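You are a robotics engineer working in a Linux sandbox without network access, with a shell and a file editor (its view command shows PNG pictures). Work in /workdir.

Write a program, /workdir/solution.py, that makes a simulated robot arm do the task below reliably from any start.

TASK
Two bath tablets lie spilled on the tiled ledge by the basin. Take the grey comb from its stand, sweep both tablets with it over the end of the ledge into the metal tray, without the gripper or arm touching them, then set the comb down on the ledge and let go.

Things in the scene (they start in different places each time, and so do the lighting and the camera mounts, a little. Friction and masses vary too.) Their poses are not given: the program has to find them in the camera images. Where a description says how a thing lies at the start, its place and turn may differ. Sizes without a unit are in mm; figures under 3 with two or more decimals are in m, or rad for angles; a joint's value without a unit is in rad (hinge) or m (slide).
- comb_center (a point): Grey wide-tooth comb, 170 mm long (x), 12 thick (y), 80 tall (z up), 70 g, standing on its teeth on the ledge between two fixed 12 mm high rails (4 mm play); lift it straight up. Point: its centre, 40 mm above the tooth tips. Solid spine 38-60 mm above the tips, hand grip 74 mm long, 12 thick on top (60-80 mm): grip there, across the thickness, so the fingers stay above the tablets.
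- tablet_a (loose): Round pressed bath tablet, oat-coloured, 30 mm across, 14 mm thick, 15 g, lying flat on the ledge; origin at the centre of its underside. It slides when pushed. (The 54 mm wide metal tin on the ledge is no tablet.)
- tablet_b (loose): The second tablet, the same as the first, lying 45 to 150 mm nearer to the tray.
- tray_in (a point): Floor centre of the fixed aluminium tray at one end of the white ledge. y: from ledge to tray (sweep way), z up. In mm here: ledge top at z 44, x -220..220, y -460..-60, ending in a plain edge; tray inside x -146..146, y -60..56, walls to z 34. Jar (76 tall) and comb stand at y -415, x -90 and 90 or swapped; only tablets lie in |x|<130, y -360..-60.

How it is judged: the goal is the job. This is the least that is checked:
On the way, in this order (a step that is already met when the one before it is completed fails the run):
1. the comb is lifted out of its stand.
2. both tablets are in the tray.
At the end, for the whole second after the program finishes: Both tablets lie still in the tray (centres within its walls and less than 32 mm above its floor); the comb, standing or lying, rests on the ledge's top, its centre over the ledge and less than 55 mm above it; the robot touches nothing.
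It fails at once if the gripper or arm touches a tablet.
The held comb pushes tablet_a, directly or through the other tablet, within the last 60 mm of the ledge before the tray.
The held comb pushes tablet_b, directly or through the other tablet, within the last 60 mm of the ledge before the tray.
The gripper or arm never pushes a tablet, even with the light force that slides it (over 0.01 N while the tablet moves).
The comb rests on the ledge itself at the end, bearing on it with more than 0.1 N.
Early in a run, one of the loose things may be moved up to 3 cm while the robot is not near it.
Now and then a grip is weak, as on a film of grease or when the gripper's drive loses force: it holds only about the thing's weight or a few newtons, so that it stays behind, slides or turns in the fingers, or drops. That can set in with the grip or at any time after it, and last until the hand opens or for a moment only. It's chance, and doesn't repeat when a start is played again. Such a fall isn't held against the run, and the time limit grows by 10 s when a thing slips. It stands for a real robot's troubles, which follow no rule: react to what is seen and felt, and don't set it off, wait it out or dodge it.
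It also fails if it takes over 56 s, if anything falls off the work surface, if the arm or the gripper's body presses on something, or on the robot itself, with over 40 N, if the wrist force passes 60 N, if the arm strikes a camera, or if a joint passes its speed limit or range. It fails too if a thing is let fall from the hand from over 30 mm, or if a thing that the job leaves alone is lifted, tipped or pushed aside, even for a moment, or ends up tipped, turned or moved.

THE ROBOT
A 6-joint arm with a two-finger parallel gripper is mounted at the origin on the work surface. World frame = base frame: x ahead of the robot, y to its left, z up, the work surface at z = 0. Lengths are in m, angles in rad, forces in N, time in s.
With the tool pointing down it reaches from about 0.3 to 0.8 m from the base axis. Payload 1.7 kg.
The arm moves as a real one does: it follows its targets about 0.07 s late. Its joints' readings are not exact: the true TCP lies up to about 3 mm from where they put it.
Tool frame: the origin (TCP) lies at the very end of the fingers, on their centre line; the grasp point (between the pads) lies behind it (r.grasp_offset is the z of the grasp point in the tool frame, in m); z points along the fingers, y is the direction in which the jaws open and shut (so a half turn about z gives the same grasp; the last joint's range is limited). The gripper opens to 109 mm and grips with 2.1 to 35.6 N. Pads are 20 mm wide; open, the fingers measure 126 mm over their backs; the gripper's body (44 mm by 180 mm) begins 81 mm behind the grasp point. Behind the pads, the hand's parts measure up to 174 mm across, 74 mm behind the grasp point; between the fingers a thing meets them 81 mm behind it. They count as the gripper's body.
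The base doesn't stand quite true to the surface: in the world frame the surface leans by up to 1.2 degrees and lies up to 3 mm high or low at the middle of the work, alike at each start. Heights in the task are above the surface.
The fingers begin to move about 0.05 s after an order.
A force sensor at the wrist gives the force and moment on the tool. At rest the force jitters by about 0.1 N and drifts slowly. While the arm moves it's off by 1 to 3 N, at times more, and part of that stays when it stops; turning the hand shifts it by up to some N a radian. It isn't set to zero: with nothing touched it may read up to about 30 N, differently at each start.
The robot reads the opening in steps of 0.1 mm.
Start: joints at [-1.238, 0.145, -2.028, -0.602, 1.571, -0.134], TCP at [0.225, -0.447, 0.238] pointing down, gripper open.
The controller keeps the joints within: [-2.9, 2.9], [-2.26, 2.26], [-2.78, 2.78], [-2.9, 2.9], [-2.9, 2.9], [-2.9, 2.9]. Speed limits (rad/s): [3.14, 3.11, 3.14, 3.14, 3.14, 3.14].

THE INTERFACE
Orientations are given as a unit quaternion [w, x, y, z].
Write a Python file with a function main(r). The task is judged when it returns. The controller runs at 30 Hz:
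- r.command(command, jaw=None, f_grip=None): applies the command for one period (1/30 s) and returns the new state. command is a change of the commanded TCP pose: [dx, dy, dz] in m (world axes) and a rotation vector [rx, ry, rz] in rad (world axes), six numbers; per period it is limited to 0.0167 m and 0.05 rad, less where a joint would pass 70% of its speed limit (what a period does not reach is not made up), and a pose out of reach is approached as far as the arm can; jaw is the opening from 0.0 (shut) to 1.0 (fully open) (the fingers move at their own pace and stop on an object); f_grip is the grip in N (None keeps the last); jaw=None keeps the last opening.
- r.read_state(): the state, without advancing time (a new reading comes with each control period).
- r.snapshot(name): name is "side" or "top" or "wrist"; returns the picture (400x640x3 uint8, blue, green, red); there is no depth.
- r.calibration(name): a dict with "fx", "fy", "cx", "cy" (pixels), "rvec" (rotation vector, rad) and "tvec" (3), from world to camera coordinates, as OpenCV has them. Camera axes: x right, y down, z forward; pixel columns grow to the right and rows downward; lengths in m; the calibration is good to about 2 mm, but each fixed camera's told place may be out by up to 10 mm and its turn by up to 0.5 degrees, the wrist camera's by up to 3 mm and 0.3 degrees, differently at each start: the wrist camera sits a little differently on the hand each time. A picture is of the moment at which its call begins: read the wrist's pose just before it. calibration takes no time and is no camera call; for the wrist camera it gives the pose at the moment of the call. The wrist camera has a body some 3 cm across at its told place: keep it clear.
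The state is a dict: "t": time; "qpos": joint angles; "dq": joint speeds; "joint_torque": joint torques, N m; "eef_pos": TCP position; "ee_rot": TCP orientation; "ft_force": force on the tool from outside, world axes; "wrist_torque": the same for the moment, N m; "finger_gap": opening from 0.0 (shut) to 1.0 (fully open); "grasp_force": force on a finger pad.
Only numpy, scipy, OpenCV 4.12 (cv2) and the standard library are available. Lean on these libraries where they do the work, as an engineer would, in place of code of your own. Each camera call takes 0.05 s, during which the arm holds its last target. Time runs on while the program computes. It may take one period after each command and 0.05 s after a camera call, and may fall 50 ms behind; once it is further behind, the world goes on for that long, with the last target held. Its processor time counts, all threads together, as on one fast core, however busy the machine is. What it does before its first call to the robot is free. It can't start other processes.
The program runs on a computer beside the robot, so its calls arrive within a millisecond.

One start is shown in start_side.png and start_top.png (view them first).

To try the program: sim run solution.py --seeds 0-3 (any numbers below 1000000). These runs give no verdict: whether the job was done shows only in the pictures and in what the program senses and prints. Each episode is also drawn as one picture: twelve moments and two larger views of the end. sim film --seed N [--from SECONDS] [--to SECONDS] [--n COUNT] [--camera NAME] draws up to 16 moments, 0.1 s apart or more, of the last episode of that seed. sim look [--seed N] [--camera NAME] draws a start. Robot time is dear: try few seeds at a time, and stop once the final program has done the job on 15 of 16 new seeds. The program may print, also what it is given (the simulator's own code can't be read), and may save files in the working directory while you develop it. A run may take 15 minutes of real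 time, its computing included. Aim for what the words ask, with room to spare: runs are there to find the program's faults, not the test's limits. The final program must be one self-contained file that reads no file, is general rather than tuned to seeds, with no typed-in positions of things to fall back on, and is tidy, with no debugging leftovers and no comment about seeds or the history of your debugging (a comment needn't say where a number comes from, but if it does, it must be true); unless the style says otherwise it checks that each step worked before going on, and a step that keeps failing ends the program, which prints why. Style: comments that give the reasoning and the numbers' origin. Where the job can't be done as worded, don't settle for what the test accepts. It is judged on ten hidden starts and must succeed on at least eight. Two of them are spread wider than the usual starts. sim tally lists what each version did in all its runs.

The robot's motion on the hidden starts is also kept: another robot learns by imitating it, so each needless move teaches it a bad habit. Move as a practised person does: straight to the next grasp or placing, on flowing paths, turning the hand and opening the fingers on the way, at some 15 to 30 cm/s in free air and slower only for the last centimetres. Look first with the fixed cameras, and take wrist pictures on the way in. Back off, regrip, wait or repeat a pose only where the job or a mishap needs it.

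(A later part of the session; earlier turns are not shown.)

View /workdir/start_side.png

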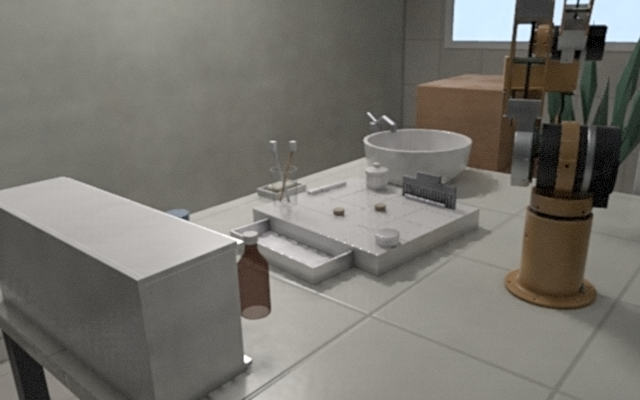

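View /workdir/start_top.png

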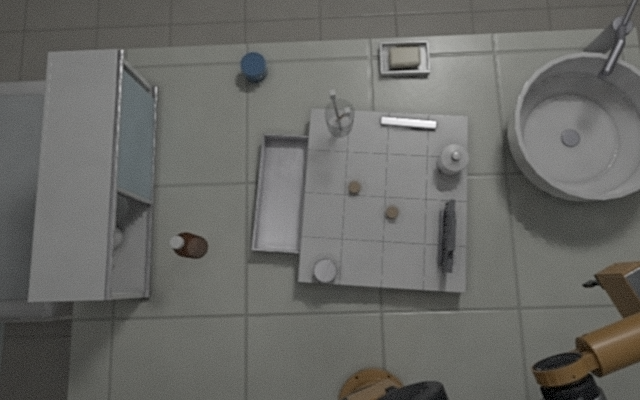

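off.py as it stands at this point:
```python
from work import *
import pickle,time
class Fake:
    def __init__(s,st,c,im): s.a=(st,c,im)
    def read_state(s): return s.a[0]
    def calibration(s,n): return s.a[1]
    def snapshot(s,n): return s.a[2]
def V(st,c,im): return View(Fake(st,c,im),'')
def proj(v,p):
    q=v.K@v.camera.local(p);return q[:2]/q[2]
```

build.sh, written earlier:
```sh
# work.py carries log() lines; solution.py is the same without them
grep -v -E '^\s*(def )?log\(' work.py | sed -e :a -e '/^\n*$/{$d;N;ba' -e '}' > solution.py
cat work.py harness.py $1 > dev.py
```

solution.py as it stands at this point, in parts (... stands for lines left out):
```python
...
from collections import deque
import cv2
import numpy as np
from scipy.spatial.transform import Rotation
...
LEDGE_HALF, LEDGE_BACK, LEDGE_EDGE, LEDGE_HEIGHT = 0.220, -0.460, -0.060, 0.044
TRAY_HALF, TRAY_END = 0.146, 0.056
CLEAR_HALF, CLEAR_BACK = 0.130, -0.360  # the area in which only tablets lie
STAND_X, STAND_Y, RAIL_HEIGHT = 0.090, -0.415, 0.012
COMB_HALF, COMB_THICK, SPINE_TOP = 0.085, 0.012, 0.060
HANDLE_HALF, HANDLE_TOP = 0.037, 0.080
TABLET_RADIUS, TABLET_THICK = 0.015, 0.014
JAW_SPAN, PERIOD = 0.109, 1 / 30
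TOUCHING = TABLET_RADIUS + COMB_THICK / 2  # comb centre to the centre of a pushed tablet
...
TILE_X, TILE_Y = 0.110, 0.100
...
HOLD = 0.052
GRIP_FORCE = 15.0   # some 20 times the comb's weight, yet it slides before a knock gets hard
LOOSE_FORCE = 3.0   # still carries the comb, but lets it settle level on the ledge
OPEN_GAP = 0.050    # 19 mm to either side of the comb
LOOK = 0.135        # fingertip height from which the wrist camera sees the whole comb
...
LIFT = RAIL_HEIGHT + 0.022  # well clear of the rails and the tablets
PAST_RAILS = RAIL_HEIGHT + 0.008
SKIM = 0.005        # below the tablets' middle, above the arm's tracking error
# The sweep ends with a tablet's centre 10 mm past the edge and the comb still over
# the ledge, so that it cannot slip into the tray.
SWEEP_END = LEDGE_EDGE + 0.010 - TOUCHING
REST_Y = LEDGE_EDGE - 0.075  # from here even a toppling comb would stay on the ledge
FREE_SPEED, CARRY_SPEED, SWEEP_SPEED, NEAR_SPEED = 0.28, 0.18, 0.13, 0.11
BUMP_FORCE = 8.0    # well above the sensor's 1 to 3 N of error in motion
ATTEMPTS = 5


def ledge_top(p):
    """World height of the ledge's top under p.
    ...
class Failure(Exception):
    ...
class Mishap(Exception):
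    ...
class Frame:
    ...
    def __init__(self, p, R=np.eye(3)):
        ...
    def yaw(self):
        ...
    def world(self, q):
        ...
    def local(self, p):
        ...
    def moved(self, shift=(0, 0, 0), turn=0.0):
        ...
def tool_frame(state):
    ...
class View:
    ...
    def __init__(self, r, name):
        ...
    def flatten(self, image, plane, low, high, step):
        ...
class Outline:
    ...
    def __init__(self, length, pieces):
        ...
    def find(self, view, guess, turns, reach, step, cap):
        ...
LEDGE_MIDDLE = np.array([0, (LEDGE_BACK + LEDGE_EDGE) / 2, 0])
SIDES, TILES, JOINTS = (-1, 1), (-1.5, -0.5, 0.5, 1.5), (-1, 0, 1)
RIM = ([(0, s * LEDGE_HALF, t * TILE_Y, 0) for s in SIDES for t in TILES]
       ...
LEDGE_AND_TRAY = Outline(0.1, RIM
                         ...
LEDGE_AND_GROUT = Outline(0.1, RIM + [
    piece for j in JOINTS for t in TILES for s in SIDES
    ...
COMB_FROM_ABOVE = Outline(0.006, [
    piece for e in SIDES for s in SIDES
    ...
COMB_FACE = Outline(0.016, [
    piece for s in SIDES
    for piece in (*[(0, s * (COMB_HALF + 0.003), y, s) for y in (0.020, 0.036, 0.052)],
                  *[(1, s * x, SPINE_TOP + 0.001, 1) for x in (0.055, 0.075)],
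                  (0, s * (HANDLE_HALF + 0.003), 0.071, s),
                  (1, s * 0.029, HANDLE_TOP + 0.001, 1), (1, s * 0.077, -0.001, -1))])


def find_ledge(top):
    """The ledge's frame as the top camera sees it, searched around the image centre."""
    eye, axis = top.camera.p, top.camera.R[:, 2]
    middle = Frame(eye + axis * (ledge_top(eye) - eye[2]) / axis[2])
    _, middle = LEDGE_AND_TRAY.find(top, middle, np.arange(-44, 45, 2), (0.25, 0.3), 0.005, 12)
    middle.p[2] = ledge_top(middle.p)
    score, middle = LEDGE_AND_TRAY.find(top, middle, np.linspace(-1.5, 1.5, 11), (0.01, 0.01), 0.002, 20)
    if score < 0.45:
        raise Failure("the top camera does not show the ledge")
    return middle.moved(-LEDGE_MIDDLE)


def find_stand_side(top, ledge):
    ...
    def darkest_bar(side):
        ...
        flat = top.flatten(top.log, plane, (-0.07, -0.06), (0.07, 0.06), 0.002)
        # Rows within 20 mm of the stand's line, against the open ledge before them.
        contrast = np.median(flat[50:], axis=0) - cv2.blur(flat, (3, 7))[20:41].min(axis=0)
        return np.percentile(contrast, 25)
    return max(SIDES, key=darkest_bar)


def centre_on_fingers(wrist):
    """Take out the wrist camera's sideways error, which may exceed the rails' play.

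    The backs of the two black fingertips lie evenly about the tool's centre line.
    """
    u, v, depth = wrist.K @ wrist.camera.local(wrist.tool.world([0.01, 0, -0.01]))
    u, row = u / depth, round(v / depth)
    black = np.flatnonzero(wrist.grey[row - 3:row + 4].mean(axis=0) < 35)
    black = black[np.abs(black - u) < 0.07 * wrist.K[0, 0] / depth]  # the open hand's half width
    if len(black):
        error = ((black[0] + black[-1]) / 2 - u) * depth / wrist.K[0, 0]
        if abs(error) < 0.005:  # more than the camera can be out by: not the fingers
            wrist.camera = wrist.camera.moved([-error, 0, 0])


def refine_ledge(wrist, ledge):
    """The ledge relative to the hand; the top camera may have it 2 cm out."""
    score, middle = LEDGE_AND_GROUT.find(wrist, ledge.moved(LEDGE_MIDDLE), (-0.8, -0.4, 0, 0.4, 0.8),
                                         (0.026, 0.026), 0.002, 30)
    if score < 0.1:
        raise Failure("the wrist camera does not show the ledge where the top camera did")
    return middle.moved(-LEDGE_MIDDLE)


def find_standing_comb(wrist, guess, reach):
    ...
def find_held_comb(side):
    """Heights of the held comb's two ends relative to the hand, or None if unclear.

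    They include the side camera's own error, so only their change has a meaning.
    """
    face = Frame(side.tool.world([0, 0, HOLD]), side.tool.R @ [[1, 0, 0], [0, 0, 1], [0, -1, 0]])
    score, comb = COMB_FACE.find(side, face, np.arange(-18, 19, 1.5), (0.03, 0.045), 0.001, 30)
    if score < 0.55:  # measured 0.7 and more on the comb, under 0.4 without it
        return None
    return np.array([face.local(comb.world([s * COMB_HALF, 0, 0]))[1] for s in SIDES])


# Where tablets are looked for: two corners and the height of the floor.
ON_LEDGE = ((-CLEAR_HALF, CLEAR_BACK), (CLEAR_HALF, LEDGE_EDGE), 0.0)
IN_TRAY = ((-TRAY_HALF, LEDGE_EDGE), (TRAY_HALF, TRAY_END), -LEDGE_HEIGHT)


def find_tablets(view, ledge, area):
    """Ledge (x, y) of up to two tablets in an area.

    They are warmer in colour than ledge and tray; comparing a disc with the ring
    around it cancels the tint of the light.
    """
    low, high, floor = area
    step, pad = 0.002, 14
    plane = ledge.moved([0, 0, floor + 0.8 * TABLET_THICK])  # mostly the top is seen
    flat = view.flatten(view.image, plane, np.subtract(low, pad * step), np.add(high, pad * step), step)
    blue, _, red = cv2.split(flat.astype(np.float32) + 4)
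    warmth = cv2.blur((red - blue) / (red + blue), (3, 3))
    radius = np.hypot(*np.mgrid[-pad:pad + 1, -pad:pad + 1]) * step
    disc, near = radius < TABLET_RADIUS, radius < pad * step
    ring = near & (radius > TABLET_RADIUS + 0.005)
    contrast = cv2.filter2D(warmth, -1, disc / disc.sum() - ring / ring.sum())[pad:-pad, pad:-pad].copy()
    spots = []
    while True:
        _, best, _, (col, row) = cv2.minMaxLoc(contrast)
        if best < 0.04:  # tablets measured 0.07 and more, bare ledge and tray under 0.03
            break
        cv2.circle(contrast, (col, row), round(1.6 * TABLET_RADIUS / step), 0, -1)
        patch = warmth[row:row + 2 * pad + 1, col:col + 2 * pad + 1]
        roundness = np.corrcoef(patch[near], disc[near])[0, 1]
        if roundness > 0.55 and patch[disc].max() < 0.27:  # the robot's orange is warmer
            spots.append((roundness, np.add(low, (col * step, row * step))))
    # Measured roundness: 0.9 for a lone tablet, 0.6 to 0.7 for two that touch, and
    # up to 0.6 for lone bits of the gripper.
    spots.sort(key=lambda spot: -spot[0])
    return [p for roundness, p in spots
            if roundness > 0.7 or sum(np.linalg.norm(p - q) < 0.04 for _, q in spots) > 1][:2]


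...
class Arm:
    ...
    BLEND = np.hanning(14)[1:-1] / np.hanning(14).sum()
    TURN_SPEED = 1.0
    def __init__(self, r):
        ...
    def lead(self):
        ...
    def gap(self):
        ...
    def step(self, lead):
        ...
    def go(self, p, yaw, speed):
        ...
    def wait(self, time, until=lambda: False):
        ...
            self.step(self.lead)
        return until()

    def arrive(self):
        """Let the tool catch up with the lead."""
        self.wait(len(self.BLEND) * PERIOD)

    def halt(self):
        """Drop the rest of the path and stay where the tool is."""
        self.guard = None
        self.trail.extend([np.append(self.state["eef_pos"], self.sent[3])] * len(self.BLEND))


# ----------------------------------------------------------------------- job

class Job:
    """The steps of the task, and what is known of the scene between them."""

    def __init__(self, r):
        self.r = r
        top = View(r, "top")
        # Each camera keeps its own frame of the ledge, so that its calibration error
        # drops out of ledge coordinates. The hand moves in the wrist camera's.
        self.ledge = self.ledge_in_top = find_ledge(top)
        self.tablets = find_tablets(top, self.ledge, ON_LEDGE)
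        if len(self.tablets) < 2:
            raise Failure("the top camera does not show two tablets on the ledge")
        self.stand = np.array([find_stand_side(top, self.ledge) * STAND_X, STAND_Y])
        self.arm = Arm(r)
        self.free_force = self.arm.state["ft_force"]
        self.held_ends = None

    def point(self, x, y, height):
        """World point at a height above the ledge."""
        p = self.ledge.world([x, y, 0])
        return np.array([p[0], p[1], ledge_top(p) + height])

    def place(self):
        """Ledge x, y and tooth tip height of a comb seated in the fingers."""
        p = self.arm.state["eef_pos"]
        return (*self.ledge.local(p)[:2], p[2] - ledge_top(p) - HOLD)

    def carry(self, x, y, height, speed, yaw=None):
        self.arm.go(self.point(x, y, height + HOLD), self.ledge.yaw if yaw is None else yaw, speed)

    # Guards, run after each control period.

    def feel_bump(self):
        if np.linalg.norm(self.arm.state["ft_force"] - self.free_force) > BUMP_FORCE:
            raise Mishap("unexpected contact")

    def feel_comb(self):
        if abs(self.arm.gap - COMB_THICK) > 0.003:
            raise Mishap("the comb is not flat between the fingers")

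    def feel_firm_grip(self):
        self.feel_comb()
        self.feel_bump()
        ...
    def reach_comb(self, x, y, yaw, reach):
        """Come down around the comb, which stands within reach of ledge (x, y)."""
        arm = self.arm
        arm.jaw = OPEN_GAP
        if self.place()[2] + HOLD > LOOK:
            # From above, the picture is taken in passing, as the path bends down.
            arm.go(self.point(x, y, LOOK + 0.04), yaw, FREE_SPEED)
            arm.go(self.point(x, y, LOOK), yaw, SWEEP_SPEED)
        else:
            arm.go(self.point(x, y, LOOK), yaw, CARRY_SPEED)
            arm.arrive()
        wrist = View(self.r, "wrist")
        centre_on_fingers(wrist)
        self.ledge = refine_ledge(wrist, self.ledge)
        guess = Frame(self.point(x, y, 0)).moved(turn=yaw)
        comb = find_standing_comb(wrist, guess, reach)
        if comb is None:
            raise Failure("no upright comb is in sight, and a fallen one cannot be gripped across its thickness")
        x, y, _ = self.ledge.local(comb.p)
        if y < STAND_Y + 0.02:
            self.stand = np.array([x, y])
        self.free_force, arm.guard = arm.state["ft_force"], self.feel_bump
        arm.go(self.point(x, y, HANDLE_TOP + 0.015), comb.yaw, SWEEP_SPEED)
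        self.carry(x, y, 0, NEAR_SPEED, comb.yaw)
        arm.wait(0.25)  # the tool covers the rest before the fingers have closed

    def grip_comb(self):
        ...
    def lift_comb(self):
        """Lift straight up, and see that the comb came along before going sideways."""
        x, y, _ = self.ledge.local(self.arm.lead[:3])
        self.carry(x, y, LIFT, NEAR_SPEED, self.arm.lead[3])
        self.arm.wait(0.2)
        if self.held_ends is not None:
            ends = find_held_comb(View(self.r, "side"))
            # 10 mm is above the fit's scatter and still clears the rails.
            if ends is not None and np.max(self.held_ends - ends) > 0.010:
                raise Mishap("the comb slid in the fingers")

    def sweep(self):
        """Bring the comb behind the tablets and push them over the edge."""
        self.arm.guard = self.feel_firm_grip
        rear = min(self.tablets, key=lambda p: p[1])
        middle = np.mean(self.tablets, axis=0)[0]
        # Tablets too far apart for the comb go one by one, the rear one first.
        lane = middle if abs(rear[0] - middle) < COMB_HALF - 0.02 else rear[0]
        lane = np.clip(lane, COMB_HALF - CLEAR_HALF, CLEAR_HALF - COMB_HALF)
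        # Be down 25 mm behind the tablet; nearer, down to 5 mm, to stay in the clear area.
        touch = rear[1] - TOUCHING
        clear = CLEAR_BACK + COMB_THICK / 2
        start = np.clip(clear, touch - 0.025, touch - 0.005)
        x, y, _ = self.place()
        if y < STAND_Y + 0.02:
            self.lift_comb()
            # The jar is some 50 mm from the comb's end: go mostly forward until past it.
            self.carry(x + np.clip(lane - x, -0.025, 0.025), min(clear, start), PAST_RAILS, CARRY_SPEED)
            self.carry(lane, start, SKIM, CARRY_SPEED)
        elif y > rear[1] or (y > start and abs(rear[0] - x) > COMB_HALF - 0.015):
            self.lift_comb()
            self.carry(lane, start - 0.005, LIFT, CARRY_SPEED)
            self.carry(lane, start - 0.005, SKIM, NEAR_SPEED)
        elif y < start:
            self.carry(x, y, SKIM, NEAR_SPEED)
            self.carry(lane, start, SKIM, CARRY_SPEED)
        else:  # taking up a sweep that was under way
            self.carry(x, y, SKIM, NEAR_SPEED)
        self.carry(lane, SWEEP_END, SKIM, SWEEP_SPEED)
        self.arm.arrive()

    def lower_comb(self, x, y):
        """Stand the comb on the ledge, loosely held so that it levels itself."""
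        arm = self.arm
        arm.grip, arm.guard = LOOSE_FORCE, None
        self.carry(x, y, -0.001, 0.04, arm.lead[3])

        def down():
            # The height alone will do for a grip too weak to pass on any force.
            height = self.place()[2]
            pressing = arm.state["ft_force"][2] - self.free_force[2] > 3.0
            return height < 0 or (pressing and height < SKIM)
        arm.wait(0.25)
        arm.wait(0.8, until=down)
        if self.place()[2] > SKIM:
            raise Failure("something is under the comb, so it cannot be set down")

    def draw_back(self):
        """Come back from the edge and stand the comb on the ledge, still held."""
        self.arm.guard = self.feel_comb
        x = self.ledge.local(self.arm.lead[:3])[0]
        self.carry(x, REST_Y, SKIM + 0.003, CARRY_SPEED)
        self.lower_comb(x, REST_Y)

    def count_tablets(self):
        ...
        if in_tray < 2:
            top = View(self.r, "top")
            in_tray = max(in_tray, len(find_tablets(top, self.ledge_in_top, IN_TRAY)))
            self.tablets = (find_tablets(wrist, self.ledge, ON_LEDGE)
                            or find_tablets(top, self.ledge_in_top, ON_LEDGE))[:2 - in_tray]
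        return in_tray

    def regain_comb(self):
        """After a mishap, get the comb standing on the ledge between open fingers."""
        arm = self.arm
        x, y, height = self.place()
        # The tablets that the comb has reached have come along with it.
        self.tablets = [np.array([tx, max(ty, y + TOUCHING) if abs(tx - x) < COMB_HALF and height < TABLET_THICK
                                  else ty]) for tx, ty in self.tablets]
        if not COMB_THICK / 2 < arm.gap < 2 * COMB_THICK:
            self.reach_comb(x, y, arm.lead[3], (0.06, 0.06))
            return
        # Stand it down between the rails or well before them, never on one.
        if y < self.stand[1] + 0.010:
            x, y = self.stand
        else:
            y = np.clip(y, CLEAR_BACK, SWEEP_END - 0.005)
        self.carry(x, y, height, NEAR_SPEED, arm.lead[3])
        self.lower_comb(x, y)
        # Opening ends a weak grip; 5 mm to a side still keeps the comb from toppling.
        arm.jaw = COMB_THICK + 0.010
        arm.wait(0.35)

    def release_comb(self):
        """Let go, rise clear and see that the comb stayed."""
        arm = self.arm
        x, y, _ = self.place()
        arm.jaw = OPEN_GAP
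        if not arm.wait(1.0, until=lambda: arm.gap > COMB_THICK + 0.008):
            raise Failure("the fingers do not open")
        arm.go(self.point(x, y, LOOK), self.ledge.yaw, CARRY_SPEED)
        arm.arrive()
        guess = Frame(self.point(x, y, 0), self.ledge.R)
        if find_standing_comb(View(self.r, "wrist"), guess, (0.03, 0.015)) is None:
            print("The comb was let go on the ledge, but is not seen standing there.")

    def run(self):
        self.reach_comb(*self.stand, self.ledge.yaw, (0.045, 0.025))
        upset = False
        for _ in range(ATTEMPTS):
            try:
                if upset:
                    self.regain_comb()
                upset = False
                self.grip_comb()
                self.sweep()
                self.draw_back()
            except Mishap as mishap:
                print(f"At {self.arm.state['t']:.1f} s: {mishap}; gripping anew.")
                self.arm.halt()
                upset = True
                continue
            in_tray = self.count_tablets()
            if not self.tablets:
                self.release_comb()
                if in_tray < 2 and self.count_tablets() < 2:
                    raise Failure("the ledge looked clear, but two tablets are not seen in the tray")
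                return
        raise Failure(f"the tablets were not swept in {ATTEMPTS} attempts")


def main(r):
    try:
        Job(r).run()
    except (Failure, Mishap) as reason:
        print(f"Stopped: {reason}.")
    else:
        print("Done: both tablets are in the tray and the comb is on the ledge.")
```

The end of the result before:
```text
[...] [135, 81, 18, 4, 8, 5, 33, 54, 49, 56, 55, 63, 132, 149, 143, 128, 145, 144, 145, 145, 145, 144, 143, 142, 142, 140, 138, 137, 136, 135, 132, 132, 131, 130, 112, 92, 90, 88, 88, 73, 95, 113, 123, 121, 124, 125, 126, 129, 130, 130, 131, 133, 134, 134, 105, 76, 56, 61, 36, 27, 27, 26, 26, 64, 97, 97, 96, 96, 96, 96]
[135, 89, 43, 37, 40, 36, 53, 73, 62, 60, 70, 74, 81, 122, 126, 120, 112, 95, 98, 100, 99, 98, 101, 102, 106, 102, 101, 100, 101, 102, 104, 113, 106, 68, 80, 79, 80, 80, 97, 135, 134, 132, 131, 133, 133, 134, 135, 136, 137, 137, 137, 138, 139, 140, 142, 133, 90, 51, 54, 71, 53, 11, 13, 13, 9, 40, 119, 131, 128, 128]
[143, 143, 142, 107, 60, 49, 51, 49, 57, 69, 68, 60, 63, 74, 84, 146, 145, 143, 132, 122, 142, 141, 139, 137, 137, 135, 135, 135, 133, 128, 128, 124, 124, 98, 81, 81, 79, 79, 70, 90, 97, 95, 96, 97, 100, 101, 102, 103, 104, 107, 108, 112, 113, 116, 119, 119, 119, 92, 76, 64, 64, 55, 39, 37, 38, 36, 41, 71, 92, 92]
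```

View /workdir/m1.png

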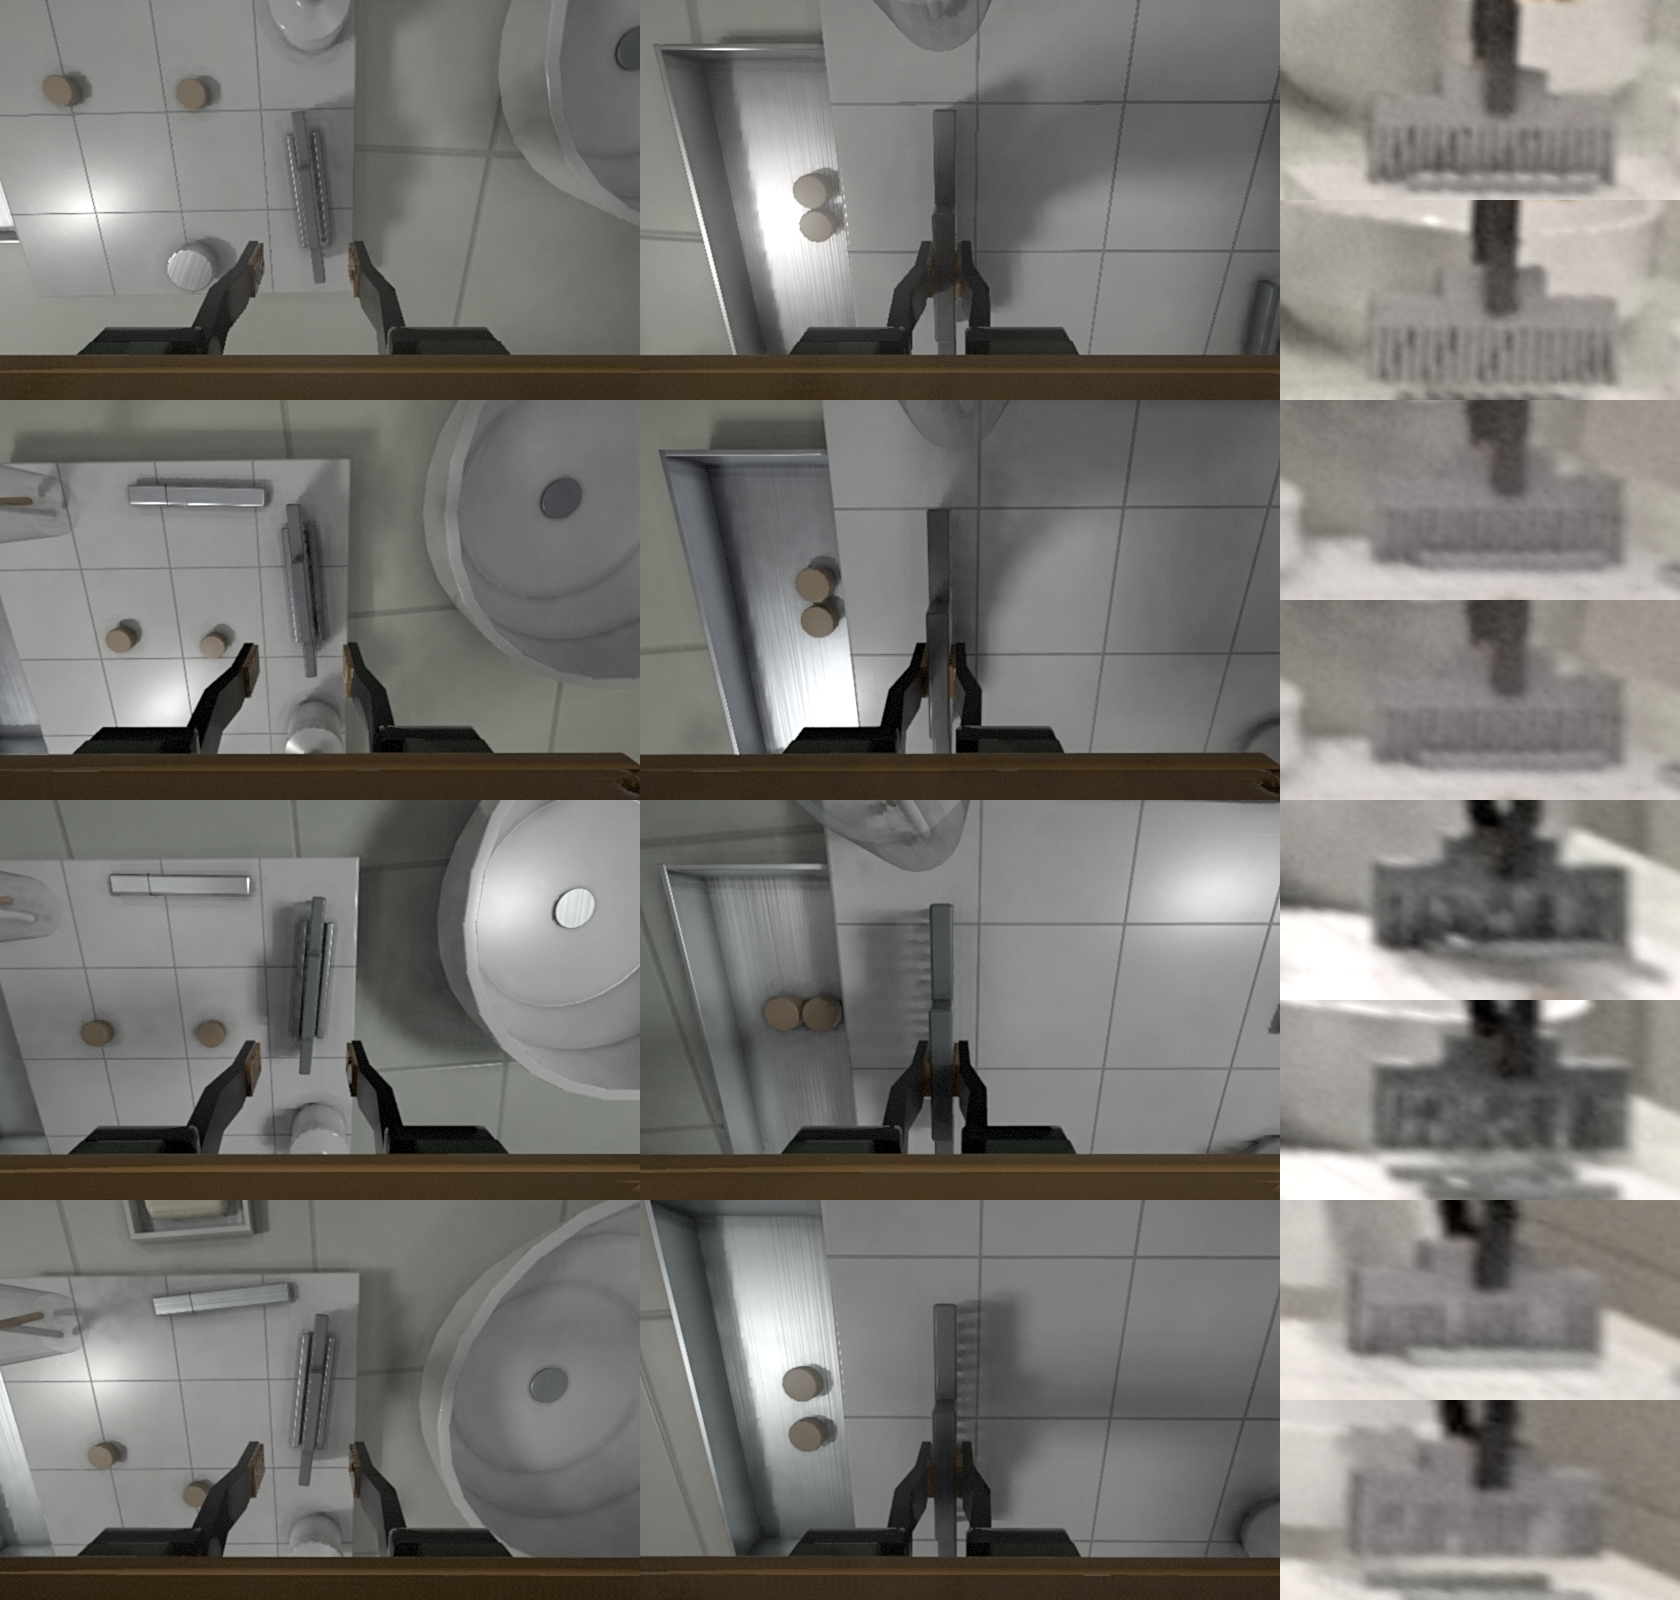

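```bash
cd /workdir; python3 - <<'E'
s=open('work.py').read()
def rep(a,b):
    global s
    assert s.count(a)==1,(a,s.count(a))
    s=s.replace(a,b)
def between(a,b,new):
    global s
    i=s.index(a);j=s.index(b,i);s=s[:i]+new+s[j:]
rep('''

def find_ledge(top):''','''# The backs of the dark fingertips, which lie about 9 mm outside the pads' faces.
FINGERTIPS = Outline(0.01, [(0, s * (OPEN_GAP / 2 + back), 0, s) for s in SIDES for back in (0.0085, 0.0095)])


def find_ledge(top):''')
between('def centre_on_fingers','def refine_ledge','''def centre_on_fingers(wrist):
    """Take out the wrist camera's sideways error, which may exceed the rails' play."""
    # The fingers' near side: half a pad's width from the centre line, 8 mm up from the tips.
    tips = Frame(wrist.tool.world([0.01, 0, -0.008]), wrist.tool.R[:, [1, 2, 0]])
    score, seen = FINGERTIPS.find(wrist, tips, [0], (0.005, 0), 0.00025, 500)
    log('finger',score,tips.local(seen.p)[0]*1e3)
    if score > 0.25:
        wrist.camera.p += tips.p - seen.p


''')
between("    score, comb = COMB_FACE.find","# Where tablets are",'''    score, comb = COMB_FACE.find(side, face, np.arange(-18, 19, 1.5), (0.03, 0.045), 0.001, 20)
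    ends = np.array([face.local(comb.world([s * COMB_HALF, 0, 0]))[1] for s in SIDES])
    log('held',score,ends*1e3)
    return ends if score > 0.5 else None


''')
rep("roundness > 0.55 and","roundness > 0.6 and")
rep('''    # Measured roundness: 0.9 for a lone tablet, 0.6 to 0.7 for two that touch, and
    # up to 0.6 for lone bits of the gripper.''','''    # Measured roundness: about 0.9 for a lone tablet, 0.7 for two that touch, and
    # up to about 0.6 for bits of the gripper.''')
rep("if best < 0.04:  # tablets measured 0.07 and more, bare ledge and tray under 0.03","if best < 0.03:  # tablets measure about 0.1, less in a glare")
between("    def halt(self):","# -----------------------------------------------------------------------",'''    def halt(self, blocked):
        """Drop the rest of the path; a blocked tool must not even catch up its lag."""
        self.guard = None
        stop = np.append(self.state["eef_pos"], self.sent[3]) if blocked else self.sent
        self.trail.extend([stop] * len(self.BLEND))
        self.wait(0.1)


''')
between("    def place(self):","    def carry(",'''    def place(self):
        """Ledge x, y and tooth tip height to which the comb is bound."""
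        p = self.arm.lead[:3]
        return (*self.ledge.local(p)[:2], p[2] - ledge_top(p) - HOLD)

    def load(self):
        """Force on the hand since it was last known to be free."""
        return self.arm.state["ft_force"] - self.free_force

''')
between("    def feel_bump(self):","    def feel_comb",'''    def feel_bump(self, limit=BUMP_FORCE):
        if np.linalg.norm(self.load()) > limit:
            raise Mishap("unexpected contact")

''')
rep('''    # Steps.
''','''    def feel_landing(self):
        self.feel_comb()
        self.feel_bump(2 * BUMP_FORCE)  # a loosely held comb slides at about 7 N

    # Steps.

    def reach_stand(self):
        self.reach_comb(*self.stand, (0.045, 0.025))
''')
rep("self.stand = np.array([find_stand_side(top, self.ledge) * STAND_X, STAND_Y])","self.stand = (find_stand_side(top, self.ledge) * STAND_X, STAND_Y, self.ledge.yaw)")
rep("self.stand = np.array([x, y])","self.stand = (x, y, comb.yaw)")
rep("        x, y, _ = self.ledge.local(self.arm.lead[:3])\n","        x, y, _ = self.place()\n")
rep("x = self.ledge.local(self.arm.lead[:3])[0]","x, _, _ = self.place()")
rep("FREE_SPEED, CARRY_SPEED, SWEEP_SPEED, NEAR_SPEED = 0.28, 0.18, 0.13, 0.11","FREE_SPEED, CARRY_SPEED, SWEEP_SPEED, NEAR_SPEED, TOUCH_SPEED = 0.28, 0.18, 0.13, 0.11, 0.04")
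between("        elif y > rear[1] or","        self.carry(lane, SWEEP_END",'''        elif y > rear[1] or (y > start and abs(rear[0] - x) > COMB_HALF - TABLET_RADIUS):
            # The tablet is behind or beside the comb: go back over it.
            self.lift_comb()
            self.carry(lane, start, LIFT, CARRY_SPEED)
            self.carry(lane, start, SKIM, NEAR_SPEED)
        else:
            # After a new grip, go on from where the comb stands.
            self.carry(x, y, SKIM, TOUCH_SPEED)
            if y < start:
                self.carry(lane, start, SKIM, CARRY_SPEED)
''')
between("    def lower_comb(","    def draw_back",'''    def lower_comb(self):
        """Stand the comb on the ledge, loosely held so that it levels itself."""
        arm = self.arm
        x, y, _ = self.place()
        arm.grip, arm.guard = LOOSE_FORCE, self.feel_landing
        self.carry(x, y, -0.001, TOUCH_SPEED, arm.lead[3])  # the arm tends to stop 1 mm high

        def down():
            # The height alone will do for a grip too weak to pass on any force.
            p = arm.state["eef_pos"]
            height = p[2] - ledge_top(p) - HOLD
            return height < 0.0005 or (height < SKIM and self.load()[2] > 3.0)

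        arm.wait(0.25)
        if not arm.wait(1.0, until=down):
            raise Mishap("the comb does not come down")
        log('down',(arm.state["eef_pos"][2]-arm.lead[2])*1e3-1,self.load())

''')
rep("self.lower_comb(x, REST_Y)","self.lower_comb()")
between("        # The tablets that the comb has reached","        # Opening ends a weak",'''        for tablet in self.tablets:
            if height < TABLET_THICK and abs(tablet[0] - x) < COMB_HALF:
                tablet[1] = max(tablet[1], y + TOUCHING)  # it was pushed along
        if abs(arm.gap - COMB_THICK) > COMB_THICK / 2:
            self.reach_comb(x, y, arm.lead[3], (0.06, 0.06))
            return
        # Stand it down between the rails or well before them, never on one. Coming
        # down first keeps a sliding comb between the fingers.
        arm.grip, arm.guard = LOOSE_FORCE, self.feel_landing
        stand_x, stand_y, stand_yaw = self.stand
        low = min(height, RAIL_HEIGHT + 0.004)
        if y < stand_y + 0.010:
            self.carry(stand_x, stand_y, low, NEAR_SPEED, stand_yaw)
        else:
            self.carry(x, y, low, NEAR_SPEED, arm.lead[3])
            self.carry(x, max(y, CLEAR_BACK), low, NEAR_SPEED)
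        self.lower_comb()
''')
rep("        # Opening ends a weak grip; 5 mm to a side still keeps the comb from toppling.","        # Open for a fresh grip; 5 mm to a side still keeps the comb from toppling.")
between("    def run(self):","def main",'''    def run(self):
        approach = self.reach_stand
        for _ in range(ATTEMPTS):
            try:
                if approach:
                    approach()
                self.grip_comb()
                self.sweep()
                self.draw_back()
            except Mishap as mishap:
                print(f"At {self.arm.state['t']:.1f} s: {mishap}.")
                self.arm.halt(blocked=np.linalg.norm(self.load()) > BUMP_FORCE)
                approach = self.regain_comb
                continue
            approach = None  # the comb stands on the ledge, still in the fingers
            in_tray = self.count_tablets()
            if not self.tablets:
                break
        if approach:
            raise Failure(f"the comb could not be handled in {ATTEMPTS} attempts")
        self.release_comb()
        # A tablet hidden or in a glare before may show from the raised hand.
        if in_tray < 2 and self.count_tablets() < 2:
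            raise Failure("fewer than two tablets are seen in the tray")


''')
rep("except (Failure, Mishap) as reason","except Failure as reason")
open('work.py','w').write(s)
E
sh build.sh
cat > a9.py <<'E'
from off import *
import work,glob
np.set_printoptions(precision=2,suppress=True,linewidth=200)
for f in sorted(glob.glob('data/r_*')):
    lg,pics=pickle.load(open(f,'rb'));print(f)
    L=work.log;work.log=lambda *a:None
    lt=find_ledge(V(*pics[0][1:]));w=V(*pics[1][1:]);l=refine_ledge(w,lt);work.log=lambda *a:print(*[np.round(x,2) if not isinstance(x,str) else x for x in a],end=' | ')
    centre_on_fingers(w)
    for p in pics:
        if p[0]=='side':find_held_comb(V(*p[1:]))
    print()
    for p in [p for p in pics if p[0]!='side' and p[1]['t']>8.3]:
        v=V(*p[1:]);print('  ',p[0],end=' ')
        for A in(IN_TRAY,ON_LEDGE):find_tablets(v,lt if p[0]=='top' else l,A)
        print()
E
python3 a9.py
```

```text
data/r_028408.pkl
finger 0.44 2.5 | held 1.0 [ -8.11 -17.01] | held 0.91 [-10.08 -14.54] | held 0.99 [-10.11 -14.56] | held 0.99 [-15.16 -19.61] | held 0.99 [-15.16 -19.61] | held 0.47 [-49.36 -36.02] | 
   wrist tab -0.04 [  0.91  26.   -20.  ] [  0.9 -20.  -18. ] | tab 0.0 | 
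   top tab -0.04 [  0.9 -26.  -20. ] | tab 0.0 | 
   wrist tab -0.04 [  0.93  24.   -20.  ] [  0.91 -20.   -18.  ] | tab 0.0 | 
data/r_047837.pkl
finger 0.49 2.5 | held 0.61 [-19.64 -10.74] | 
   wrist tab -0.04 [  0.76  50.   -26.  ] [  0.7  18.  -26. ] | tab 0.0 | 
   wrist tab -0.04 [  0.75  48.   -24.  ] [  0.7  18.  -24. ] | tab 0.0 | 
data/r_058869.pkl
finger 0.5 2.75 | held 0.89 [4.51 0.06] | held 0.8 [1. 1.] | 
   wrist tab -0.04 [  0.77   4.   -24.  ] [  0.77 -32.   -20.  ] | tab 0.0 | 
data/r_064276.pkl
finger 0.75 2.5 | held 0.88 [-6. -6.] | held 0.79 [-15.33  -6.43] | held 0.97 [ -5.77 -10.22] | held 0.95 [-4.75 -9.2 ] | held 0.98 [-6. -6.] | held 0.49 [-15.92  36.61] | 
   wrist tab -0.04 [  0.75 -24.   -28.  ] [  0.61   4.   -26.  ] | tab 0.0 | 
   top tab -0.04 [  0.67 -22.   -28.  ] | tab 0.0 | 
   wrist tab -0.04 [  0.75 -24.   -28.  ] [  0.65   4.   -26.  ] | tab 0.0 | 
data/r_070055.pkl
finger 0.41 1.25 | held 0.99 [0. 0.] | held 0.99 [-2. -2.] | held 0.99 [ 1.2  -3.25] | held 0.98 [-5. -5.] | held 0.98 [-6.09 -1.64] | held 0.57 [13.99 53.68] | 
   wrist tab -0.04 [  0.68 -48.   -24.  ] [  0.68 -22.   -22.  ] | tab 0.0 | 
data/r_076818.pkl
finger 0.42 0.75 | held 0.92 [-18.82 -23.27] | held 0.81 [-14.95 -19.4 ] | held 0.95 [-18. -18.] | held 0.99 [-21. -21.] | held 0.99 [-16. -16.] | held 0.61 [54.27 23.29] | 
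   wrist tab -0.04 [  0.76  62.   -26.  ] [  0.75  28.   -26.  ] | tab 0.0 | 
   top tab -0.04 [  0.68  30.   -30.  ] | tab 0.0 | 
   wrist tab -0.04 [  0.76  60.   -26.  ] [  0.75  28.   -24.  ] | tab 0.0 | 
data/r_078317.pkl
finger 0.33 4.25 | held 0.73 [-21.95 -26.4 ] | held 0.69 [-30.01 -25.56] | 
   wrist tab -0.04 [  0.78  42.   -24.  ] [  0.74   8.   -24.  ] | tab 0.0 | 
   wrist tab -0.04 [  0.77  42.   -24.  ] [  0.74   8.   -24.  ] | tab 0.0 | 
data/r_082355.pkl
finger 0.48 0.5 | held 1.0 [-5.11 -9.56] | held 0.99 [-5. -5.] | 
   wrist tab -0.04 [ 0.72 36.    4.  ] [  0.71  34.   -28.  ] | tab 0.0 | 
data/r_090526.pkl
finger 0.38 0.5 | held 0.95 [-3.65  0.8 ] | held 0.99 [-3. -3.] | 
   wrist tab -0.04 [  0.7 -26.  -22. ] [  0.69   2.   -20.  ] | tab 0.0 | 
data/r_096646.pkl
finger 0.34 4.75 | held 0.66 [ -7.5  -20.84] | held 0.63 [ -4.28 -13.17] | held 0.79 [ -4.23 -13.12] | 
   wrist tab -0.04 [  0.92  20.   -16.  ] [  0.91 -26.   -14.  ] | tab 0.0 | 
   wrist tab -0.04 [  0.93  20.   -16.  ] [  0.93 -26.   -14.  ] | tab 0.0 |
```

```bash
cd /workdir; cat > a10.py <<'E'
from off import *
import work,glob
np.set_printoptions(precision=1,suppress=True,linewidth=200)
for f in sorted(glob.glob('data/r_*')):
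    lg,pics=pickle.load(open(f,'rb'));w=V(*pics[1][1:])
    tips = Frame(w.tool.world([0.01, 0, -0.008]), w.tool.R[:, [1, 2, 0]])
    fl=w.flatten(w.log,tips,(-.045,-.005),(.045,.005),.00025);g=np.gradient(fl.mean(0))/.00025;x=np.linspace(-45,45,361)
    a,b=x[g[:70].argmin()],x[290+g[290:].argmax()]
    print(f,'mid %.2f half %.2f'%((a+b)/2,(b-a)/2),g[:70].min().round(),g[290:].max().round(),[x[290+np.gradient(r)[290:].argmax()].item() for r in fl[::10]],end=' ')
    for p in [p for p in pics if p[0]=='side'][:2]:
        v=V(*p[1:]);face = Frame(v.tool.world([0, 0, HOLD]), v.tool.R @ [[1, 0, 0], [0, 0, 1], [0, -1, 0]])
        sc,c=COMB_FACE.find(v,face,np.arange(-18,19,1.5),(.03,.045),.001,35);print('| %.2f h%.0f t%.1f'%(sc,face.local(c.p)[1]*1e3,np.degrees(np.arcsin(c.R[2,0]))),end=' ')
    print()
E
python3 a10.py
```

```text
data/r_028408.pkl mid 1.25 half 32.50 -1279.0 787.0 [33.75, 33.5, 33.25, 33.75, 34.0] | 0.97 h-13 t-2.9 | 0.84 h-13 t-2.8 
data/r_047837.pkl mid 0.38 half 31.62 -1669.0 847.0 [32.0, 31.75, 32.0, 32.0, 32.25] | 0.45 h-14 t1.6 
data/r_058869.pkl mid 1.00 half 32.00 -2051.0 1940.0 [33.0, 33.0, 32.75, 33.0, 33.5] | 0.76 h3 t0.2 | 0.68 h2 t-0.0 
data/r_064276.pkl mid 2.50 half 33.50 -2267.0 888.0 [36.0, 35.75, 36.0, 36.0, 36.25] | 0.73 h-6 t0.2 | 0.67 h-9 t1.4 
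data/r_070055.pkl mid 2.75 half 32.50 -1089.0 1048.0 [35.25, 35.25, 35.0, 35.25, 35.75] | 0.95 h0 t0.2 | 0.93 h-1 t-0.0 
data/r_076818.pkl mid 1.75 half 32.75 -1266.0 1196.0 [34.75, 34.5, 34.5, 34.75, 34.5] | 0.79 h-21 t-1.4 | 0.66 h-19 t-1.4 
data/r_078317.pkl mid 3.00 half 32.75 -709.0 579.0 [35.75, 35.75, 35.5, 35.5, 35.75] | 0.58 h-24 t-1.3 | 0.57 h-26 t0.0 
data/r_082355.pkl mid 1.38 half 32.88 -979.0 1645.0 [34.25, 34.5, 34.5, 34.25, 34.5] | 0.96 h-6 t-1.4 | 0.94 h-5 t0.2 
data/r_090526.pkl mid 3.00 half 31.50 -721.0 851.0 [34.25, 34.5, 34.25, 35.25, 30.5] | 0.84 h-1 t1.7 | 0.93 h-2 t-0.0 
data/r_096646.pkl mid 3.38 half 32.62 -782.0 667.0 [28.25, 35.75, 36.0, 36.0, 36.25] | 0.51 h-12 t-1.4 | 0.49 h-9 t-1.3
```

```bash
cd /workdir; cat > ed.py <<'E'
s=open('work.py').read()
def rep(a,b):
    global s
    assert s.count(a)==1,(a,s.count(a))
    s=s.replace(a,b)
def between(a,b,new):
    global s
    i=s.index(a);j=s.index(b,i);s=s[:i]+new+s[j:]
def save(): open('work.py','w').write(s)
E
python3 - <<'E'
from ed import *
between("# The backs of the dark fingertips","\n\ndef find_ledge","")
between("    score, seen = FINGERTIPS","def refine_ledge",'''    half, step = OPEN_GAP / 2 + 0.015, 0.00025
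    slope = np.gradient(wrist.flatten(wrist.log, tips, (-half, -0.005), (half, 0.005), step).mean(axis=0))
    # The backs of the dark fingers, in the outer 12 mm, lie evenly about the centre line.
    n = round(0.012 / step)
    error = (slope[:n].argmin() - slope[::-1][:n].argmax()) * step / 2
    log('finger',error*1e3)
    wrist.camera.p -= error * wrist.tool.R[:, 1]


''')
rep("(0.03, 0.045), 0.001, 20)","(0.03, 0.045), 0.001, 35)")
rep("return ends if score > 0.5 else None","return ends if score > 0.42 else None  # measured 0.45 and more, least before the basin")
rep("# 10 mm is above the fit's scatter and still clears the rails.","# 11 mm is twice the fit's scatter and still clears the rails.")
rep("ends) > 0.010","ends) > 0.011")
save()
E
cat > faults.py <<'E'

# development only: emulates a sliding comb by parting the fingers 0.6 mm
def _fault(s,jaw,f):
    m=s.mem;st=s.r.read_state();h=st['eef_pos'][2]-ledge_top(st['eef_pos'])-HOLD
    if 'p0' not in m and st['grasp_force']>10: m['p0']=st['eef_pos'].copy()
    if 'p0' not in m or m.get('over'): return jaw,f
    d=np.linalg.norm(st['eef_pos'][:2]-m['p0'][:2])
    if not m.get('on') and TRIG(h,d): m['on']=st['t'];print('fault at',round(st['t'],2),round(h,3),round(d,3))
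    if m.get('on'):
        if jaw>0 or st['t']-m['on']>DUR: m['over']=1;return jaw,f
        return 12.6/109,f
    return jaw,f
_cmd=_Rec.command
def _c(s,*a,**k):
    st=_cmd(s,*a,**k)
    if HIDE and s.mem.get('on') and not s.mem.get('opened'):
        st=dict(st,grasp_force=15.0)
        if k['jaw']>0:s.mem['opened']=1
    return st
_Rec.command=_c
E
t(){ (cat faults.py; echo "TRIG=lambda h,d:$2;HIDE=$3;DUR=$4") > f.py; sh build.sh f.py; echo "== $*"; sim run dev.py --seeds $1 | grep -v -E 'bar|ledge 0|refine|drawn| run$'; }
t 14 "h>0.004" 1 9
t 15 "d>0.012" 0 9
t 16 "d>0.012" 1 9
t 17 "d>0.25" 0 9
```

```text
== 14 h>0.004 1 9
seed 14: ran (6.45 s)
  peaks (forces smoothed over 0.04 s; joint_speed as a share of its limit): {'wrist_N': 30.71, 'joint_speed': 0.18}
  printed:
    tab 0.0 [   0.901   32.    -184.   ] [   0.899   12.    -258.   ]
    finger 2.625
    comb 0.784 [ 3.445  1.178 60.   ] 2.65
    tab 0.0 [   0.903   32.    -184.   ] [   0.9   12.  -258. ]
    held 0.83 [-3.061 -7.511]
    fault at 3.27 0.004 0.003
    held 0.829 [-28.   -32.45]
    At 3.5 s: the comb slid in the fingers.
    At 3.9 s: unexpected contact.
    At 4.3 s: unexpected contact.
    At 4.7 s: unexpected contact.
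    At 5.0 s: unexpected contact.
    Stopped: the comb could not be handled in 5 attempts.
    tag 091963
== 15 d>0.012 0 9
seed 15: ran (6.62 s)
  peaks (forces smoothed over 0.04 s; joint_speed as a share of its limit): {'wrist_N': 7.53, 'joint_speed': 0.2}
  printed:
    tab 0.0 [   0.902   34.    -188.   ] [   0.897  -20.    -282.   ]
    finger -1.0
    comb 0.763 [ 4.375 -3.655 60.   ] -2.0
    tab 0.0 [   0.899   34.    -188.   ] [   0.892  -20.    -282.   ]
    held 0.851 [ -9.64 -14.09]
    held 0.88 [ -9.692 -14.142]
    fault at 3.95 0.032 0.014
    At 4.0 s: the grip is weak.
    At 4.8 s: the comb is not flat between the fingers.
    At 5.0 s: the comb is not flat between the fingers.
    At 5.1 s: the comb is not flat between the fingers.
    At 5.2 s: the comb is not flat between the fingers.
    Stopped: the comb could not be handled in 5 attempts.
    tag 085215
== 16 d>0.012 1 9
seed 16: ran (7.15 s)
  peaks (forces smoothed over 0.04 s; joint_speed as a share of its limit): {'wrist_N': 8.5, 'joint_speed': 0.24}
  printed:
    tab 0.0 [   0.909  -26.    -288.   ] [   0.902  -14.    -182.   ]
    finger 1.375
    comb 0.771 [-2.839  3.771 60.   ] 4.5
    tab 0.0 [   0.908  -26.    -288.   ] [   0.905  -14.    -182.   ]
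    held 0.789 [1. 1.]
    held 0.865 [-1.042  3.408]
    fault at 4.12 0.031 0.015
    At 4.5 s: unexpected contact.
    At 5.3 s: the comb is not flat between the fingers.
    At 5.5 s: the comb is not flat between the fingers.
    At 5.6 s: the comb is not flat between the fingers.
    At 5.8 s: the comb is not flat between the fingers.
    Stopped: the comb could not be handled in 5 attempts.
    tag 035669
== 17 d>0.25 0 9
seed 17: stopped at 11.40 s: the program stopped with an error, or used up its computing time (11.4 s)
  peaks (forces smoothed over 0.04 s; joint_speed as a share of its limit): {'wrist_N': 3.74, 'joint_speed': 0.22}
  printed:
    Traceback (most recent call last):
      File "/workdir/dev.py", line 630, in main
        try:_main(q)
            ~~~~~^^^
      File "/workdir/dev.py", line 608, in main
        Job(r).run()
        ~~~~~~~~~~^^
      File "/workdir/dev.py", line 572, in release_comb
        if not arm.wait(1.0, until=lambda: arm.gap > COMB_THICK + 0.008):
               ~~~~~~~~^^^^^^^^^^^^^^^^^^^^^^^^^^^^^^^^^^^^^^^^^^^^^^^^^
      File "/workdir/dev.py", line 346, in wait
        self.step(self.lead)
        ~~~~~~~~~^^^^^^^^^^^
      File "/workdir/dev.py", line 332, in step
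        self.guard()
        ~~~~~~~~~~^^
      File "/workdir/dev.py", line 414, in feel_landing
        self.feel_comb()
        ~~~~~~~~~~~~~~^^
      File "/workdir/dev.py", line 405, in feel_comb
        raise Mishap("the comb is not flat between the fingers")
    program.Mishap: the comb is not flat between the fingers
    tab 0.0 [   0.899    8.    -310.   ] [   0.896   -4.    -182.   ]
    finger 1.25
    comb 0.951 [-3.946 -2.104 60.   ] 1.5
    tab 0.0 [   0.899    8.    -310.   ] [   0.895   -4.    -182.   ]
    held 0.836 [5.381 0.931]
    held 0.81 [3. 3.]
    fault at 5.75 0.006 0.251
    At 5.8 s: the grip is weak.
    down 0.159 [-0.388 -0.294  0.186]
    At 6.6 s: the comb is not flat between the fingers.
    finger 1.125
    comb 0.961 [ 1.998  1.003 60.   ] 0.1
    tab 0.0
    held 0.909 [ 4.381 -0.069]
    down 0.402 [-1.288  0.364  4.392]
    tab -0.044 [  0.7 -16.  -28. ]
    tab -0.044 [  0.682 -20.    -26.   ] [  0.663  10.    -24.   ]
    tab 0.0
    tab 0.0
    tag 062106
```

```bash
cd /workdir; python3 - <<'E'
from ed import *
rep('''            raise Mishap("the comb does not come down")
''','''            raise Mishap("the comb does not come down")
        arm.guard = None
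''')
rep('''    def feel_comb(self):
        if abs(self.arm.gap - COMB_THICK) > 0.003:''','''    def feel_comb(self):
        if not self.has_comb():''')
rep('''    def carry(self''','''    def has_comb(self):
        return abs(self.arm.gap - COMB_THICK) < 0.003

    def carry(self''')
between("    def regain_comb(self):","        # Stand it down between",'''    def break_off(self):
        """Stop after a mishap, and note how far the tablets have been pushed."""
        self.arm.halt(blocked=np.linalg.norm(self.load()) > BUMP_FORCE)
        x, y, height = self.place()
        for tablet in self.tablets:
            if height < TABLET_THICK and abs(tablet[0] - x) < COMB_HALF:
                tablet[1] = max(tablet[1], y + TOUCHING)

    def reach_lost_comb(self):
        """Open, rise and look for the comb around the place where it was lost."""
        x, y, _ = self.place()
        self.reach_comb(x, y, self.arm.lead[3], (0.06, 0.06))

    def reseat_comb(self):
        """Stand a comb that is still in the fingers on the ledge, ready for a new grip."""
        arm = self.arm
        x, y, height = self.place()
''')
between("        approach = self.reach_stand","            in_tray = self.count",'''        approach = self.reach_stand  # the way to get the fingers around the comb, if they are not
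        for _ in range(ATTEMPTS):
            try:
                if approach:
                    approach()
                    approach = None
                self.grip_comb()
                self.sweep()
                self.draw_back()
            except Mishap as mishap:
                print(f"At {self.arm.state['t']:.1f} s: {mishap}.")
                self.break_off()
                # Reseating is done by feel; if an approach went wrong, look again instead.
                approach = self.reseat_comb if self.has_comb() and not approach else self.reach_lost_comb
                continue
''')
save()
E
cat > t.sh <<'E'
t(){ (cat faults.py; echo "TRIG=lambda h,d:$2;HIDE=$3;DUR=$4"; echo "$5") > f.py; sh build.sh f.py; echo "== $1 $2 $3 $4"; sim run dev.py --seeds $1 | grep -v -E 'bar|ledge 0|refine|finger [-0-9]| run$'; }
E
. ./t.sh
t 14 "h>0.004" 1 9
t 15 "d>0.012" 0 9
t 16 "d>0.012" 1 9
t 17 "d>0.25" 0 9
```

```text
== 14 h>0.004 1 9
seed 14: ran (14.22 s)
  peaks (forces smoothed over 0.04 s; joint_speed as a share of its limit): {'wrist_N': 27.99, 'joint_speed': 0.2}
  printed:
    tab 0.0 [   0.901   32.    -184.   ] [   0.899   12.    -258.   ]
    comb 0.784 [ 3.445  1.178 60.   ] 2.65
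    tab 0.0 [   0.903   32.    -184.   ] [   0.9   12.  -258. ]
    held 0.83 [-3.061 -7.511]
    fault at 3.27 0.004 0.003
    held 0.829 [-28.   -32.45]
    At 3.5 s: the comb slid in the fingers.
    At 3.9 s: unexpected contact.
    comb 0.512 [ 49.105 -28.009  60.   ] 8.7
    tab 0.0 [   0.905   32.    -184.   ] [   0.901   12.    -258.   ]
    At 6.8 s: the comb is not flat between the fingers.
    comb 0.496 [38.071 20.045 60.   ] -11.1
    tab 0.0 [   0.9   12.  -258. ] [   0.9   32.  -184. ]
    At 9.7 s: the comb is not flat between the fingers.
    comb 0.499 [ 48.169 -59.576  60.   ] -13.45
    tab 0.0 [   0.904   32.    -184.   ] [   0.899   12.    -258.   ]
    At 12.8 s: the comb is not flat between the fingers.
    Stopped: the comb could not be handled in 5 attempts.
    tag 091963
seed 14 drawn, picture: /workdir/pics/film_26_14.png
== 15 d>0.012 0 9
seed 15: ran (13.38 s)
  peaks (forces smoothed over 0.04 s; joint_speed as a share of its limit): {'wrist_N': 7.07, 'joint_speed': 0.24}
  printed:
    tab 0.0 [   0.902   34.    -188.   ] [   0.897  -20.    -282.   ]
    comb 0.763 [ 4.375 -3.655 60.   ] -2.0
    tab 0.0 [   0.899   34.    -188.   ] [   0.892  -20.    -282.   ]
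    held 0.851 [ -9.64 -14.09]
    At 3.2 s: the grip is weak.
    down 1.562 [-1.103  0.752  4.174]
    tab 0.0 [   0.901   34.    -188.   ] [   0.892  -22.    -282.   ]
    held 0.868 [ -7.641 -12.091]
    held 0.881 [ -6.693 -11.143]
    fault at 5.25 0.032 0.014
    At 5.3 s: the grip is weak.
    At 6.1 s: the comb is not flat between the fingers.
    comb 0.57 [-30.103 -49.61   60.   ] 7.6
    tab 0.0 [   0.899  -20.    -282.   ] [   0.899   34.    -188.   ]
    At 9.1 s: the comb is not flat between the fingers.
    comb 0.627 [ -9.692 -39.503  60.   ] 7.35
    tab 0.0 [   0.901   34.    -188.   ] [   0.894  -20.    -282.   ]
    At 12.0 s: the comb is not flat between the fingers.
    Stopped: the comb could not be handled in 5 attempts.
    tag 085215
seed 15 drawn, picture: /workdir/pics/film_27_15.png
== 16 d>0.012 1 9
seed 16: ran (14.4 s)
  peaks (forces smoothed over 0.04 s; joint_speed as a share of its limit): {'wrist_N': 52.3, 'joint_speed': 0.24}
  printed:
    tab 0.0 [   0.909  -26.    -288.   ] [   0.902  -14.    -182.   ]
    comb 0.771 [-2.839  3.771 60.   ] 4.5
    tab 0.0 [   0.908  -26.    -288.   ] [   0.905  -14.    -182.   ]
    held 0.789 [1. 1.]
    held 0.865 [-1.042  3.408]
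    fault at 4.12 0.031 0.015
    At 4.5 s: unexpected contact.
    At 5.3 s: the comb is not flat between the fingers.
    comb 0.671 [ 17.717 -45.156  60.   ] 7.1
    tab 0.0 [   0.905  -14.    -182.   ] [   0.877  -26.    -286.   ]
    At 8.3 s: the comb is not flat between the fingers.
    comb 0.594 [  2.275 -36.931  60.   ] 4.55
    tab 0.0 [   0.894  -14.    -182.   ] [   0.876  -26.    -286.   ]
    At 11.2 s: the comb is not flat between the fingers.
    comb 0.556 [  2.089 -24.736  60.   ] 14.1
    At 13.0 s: unexpected contact.
    Stopped: the comb could not be handled in 5 attempts.
    tag 035669
seed 16 drawn, picture: /workdir/pics/film_28_16.png
== 17 d>0.25 0 9
seed 17: ran (13.35 s)
  peaks (forces smoothed over 0.04 s; joint_speed as a share of its limit): {'wrist_N': 6.2, 'joint_speed': 0.22}
  printed:
    tab 0.0 [   0.899    8.    -310.   ] [   0.896   -4.    -182.   ]
    comb 0.951 [-3.946 -2.104 60.   ] 1.5
    tab 0.0 [   0.899    8.    -310.   ] [   0.895   -4.    -182.   ]
    held 0.836 [5.381 0.931]
    At 3.1 s: the grip is weak.
    down 2.733 [-0.865  1.334  6.373]
    tab 0.0 [   0.9    8.  -310. ] [   0.895   -4.    -182.   ]
    held 0.848 [6.433 1.983]
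    held 0.821 [4. 4.]
    fault at 7.32 0.006 0.251
    At 7.4 s: the grip is weak.
    down 0.177 [-0.354  0.229 -0.243]
    tab 0.0
    held 0.926 [5.433 0.983]
    down 0.11 [-0.117 -0.144 -0.931]
    tab -0.044 [  0.692 -16.    -28.   ] [  0.618  14.    -28.   ]
    comb 0.951 [-1.493 -2.5   60.   ] -0.15
    Done: both tablets are in the tray and the comb is on the ledge.
    tag 062106
seed 17 drawn, picture: /workdir/pics/film_29_17.png
```

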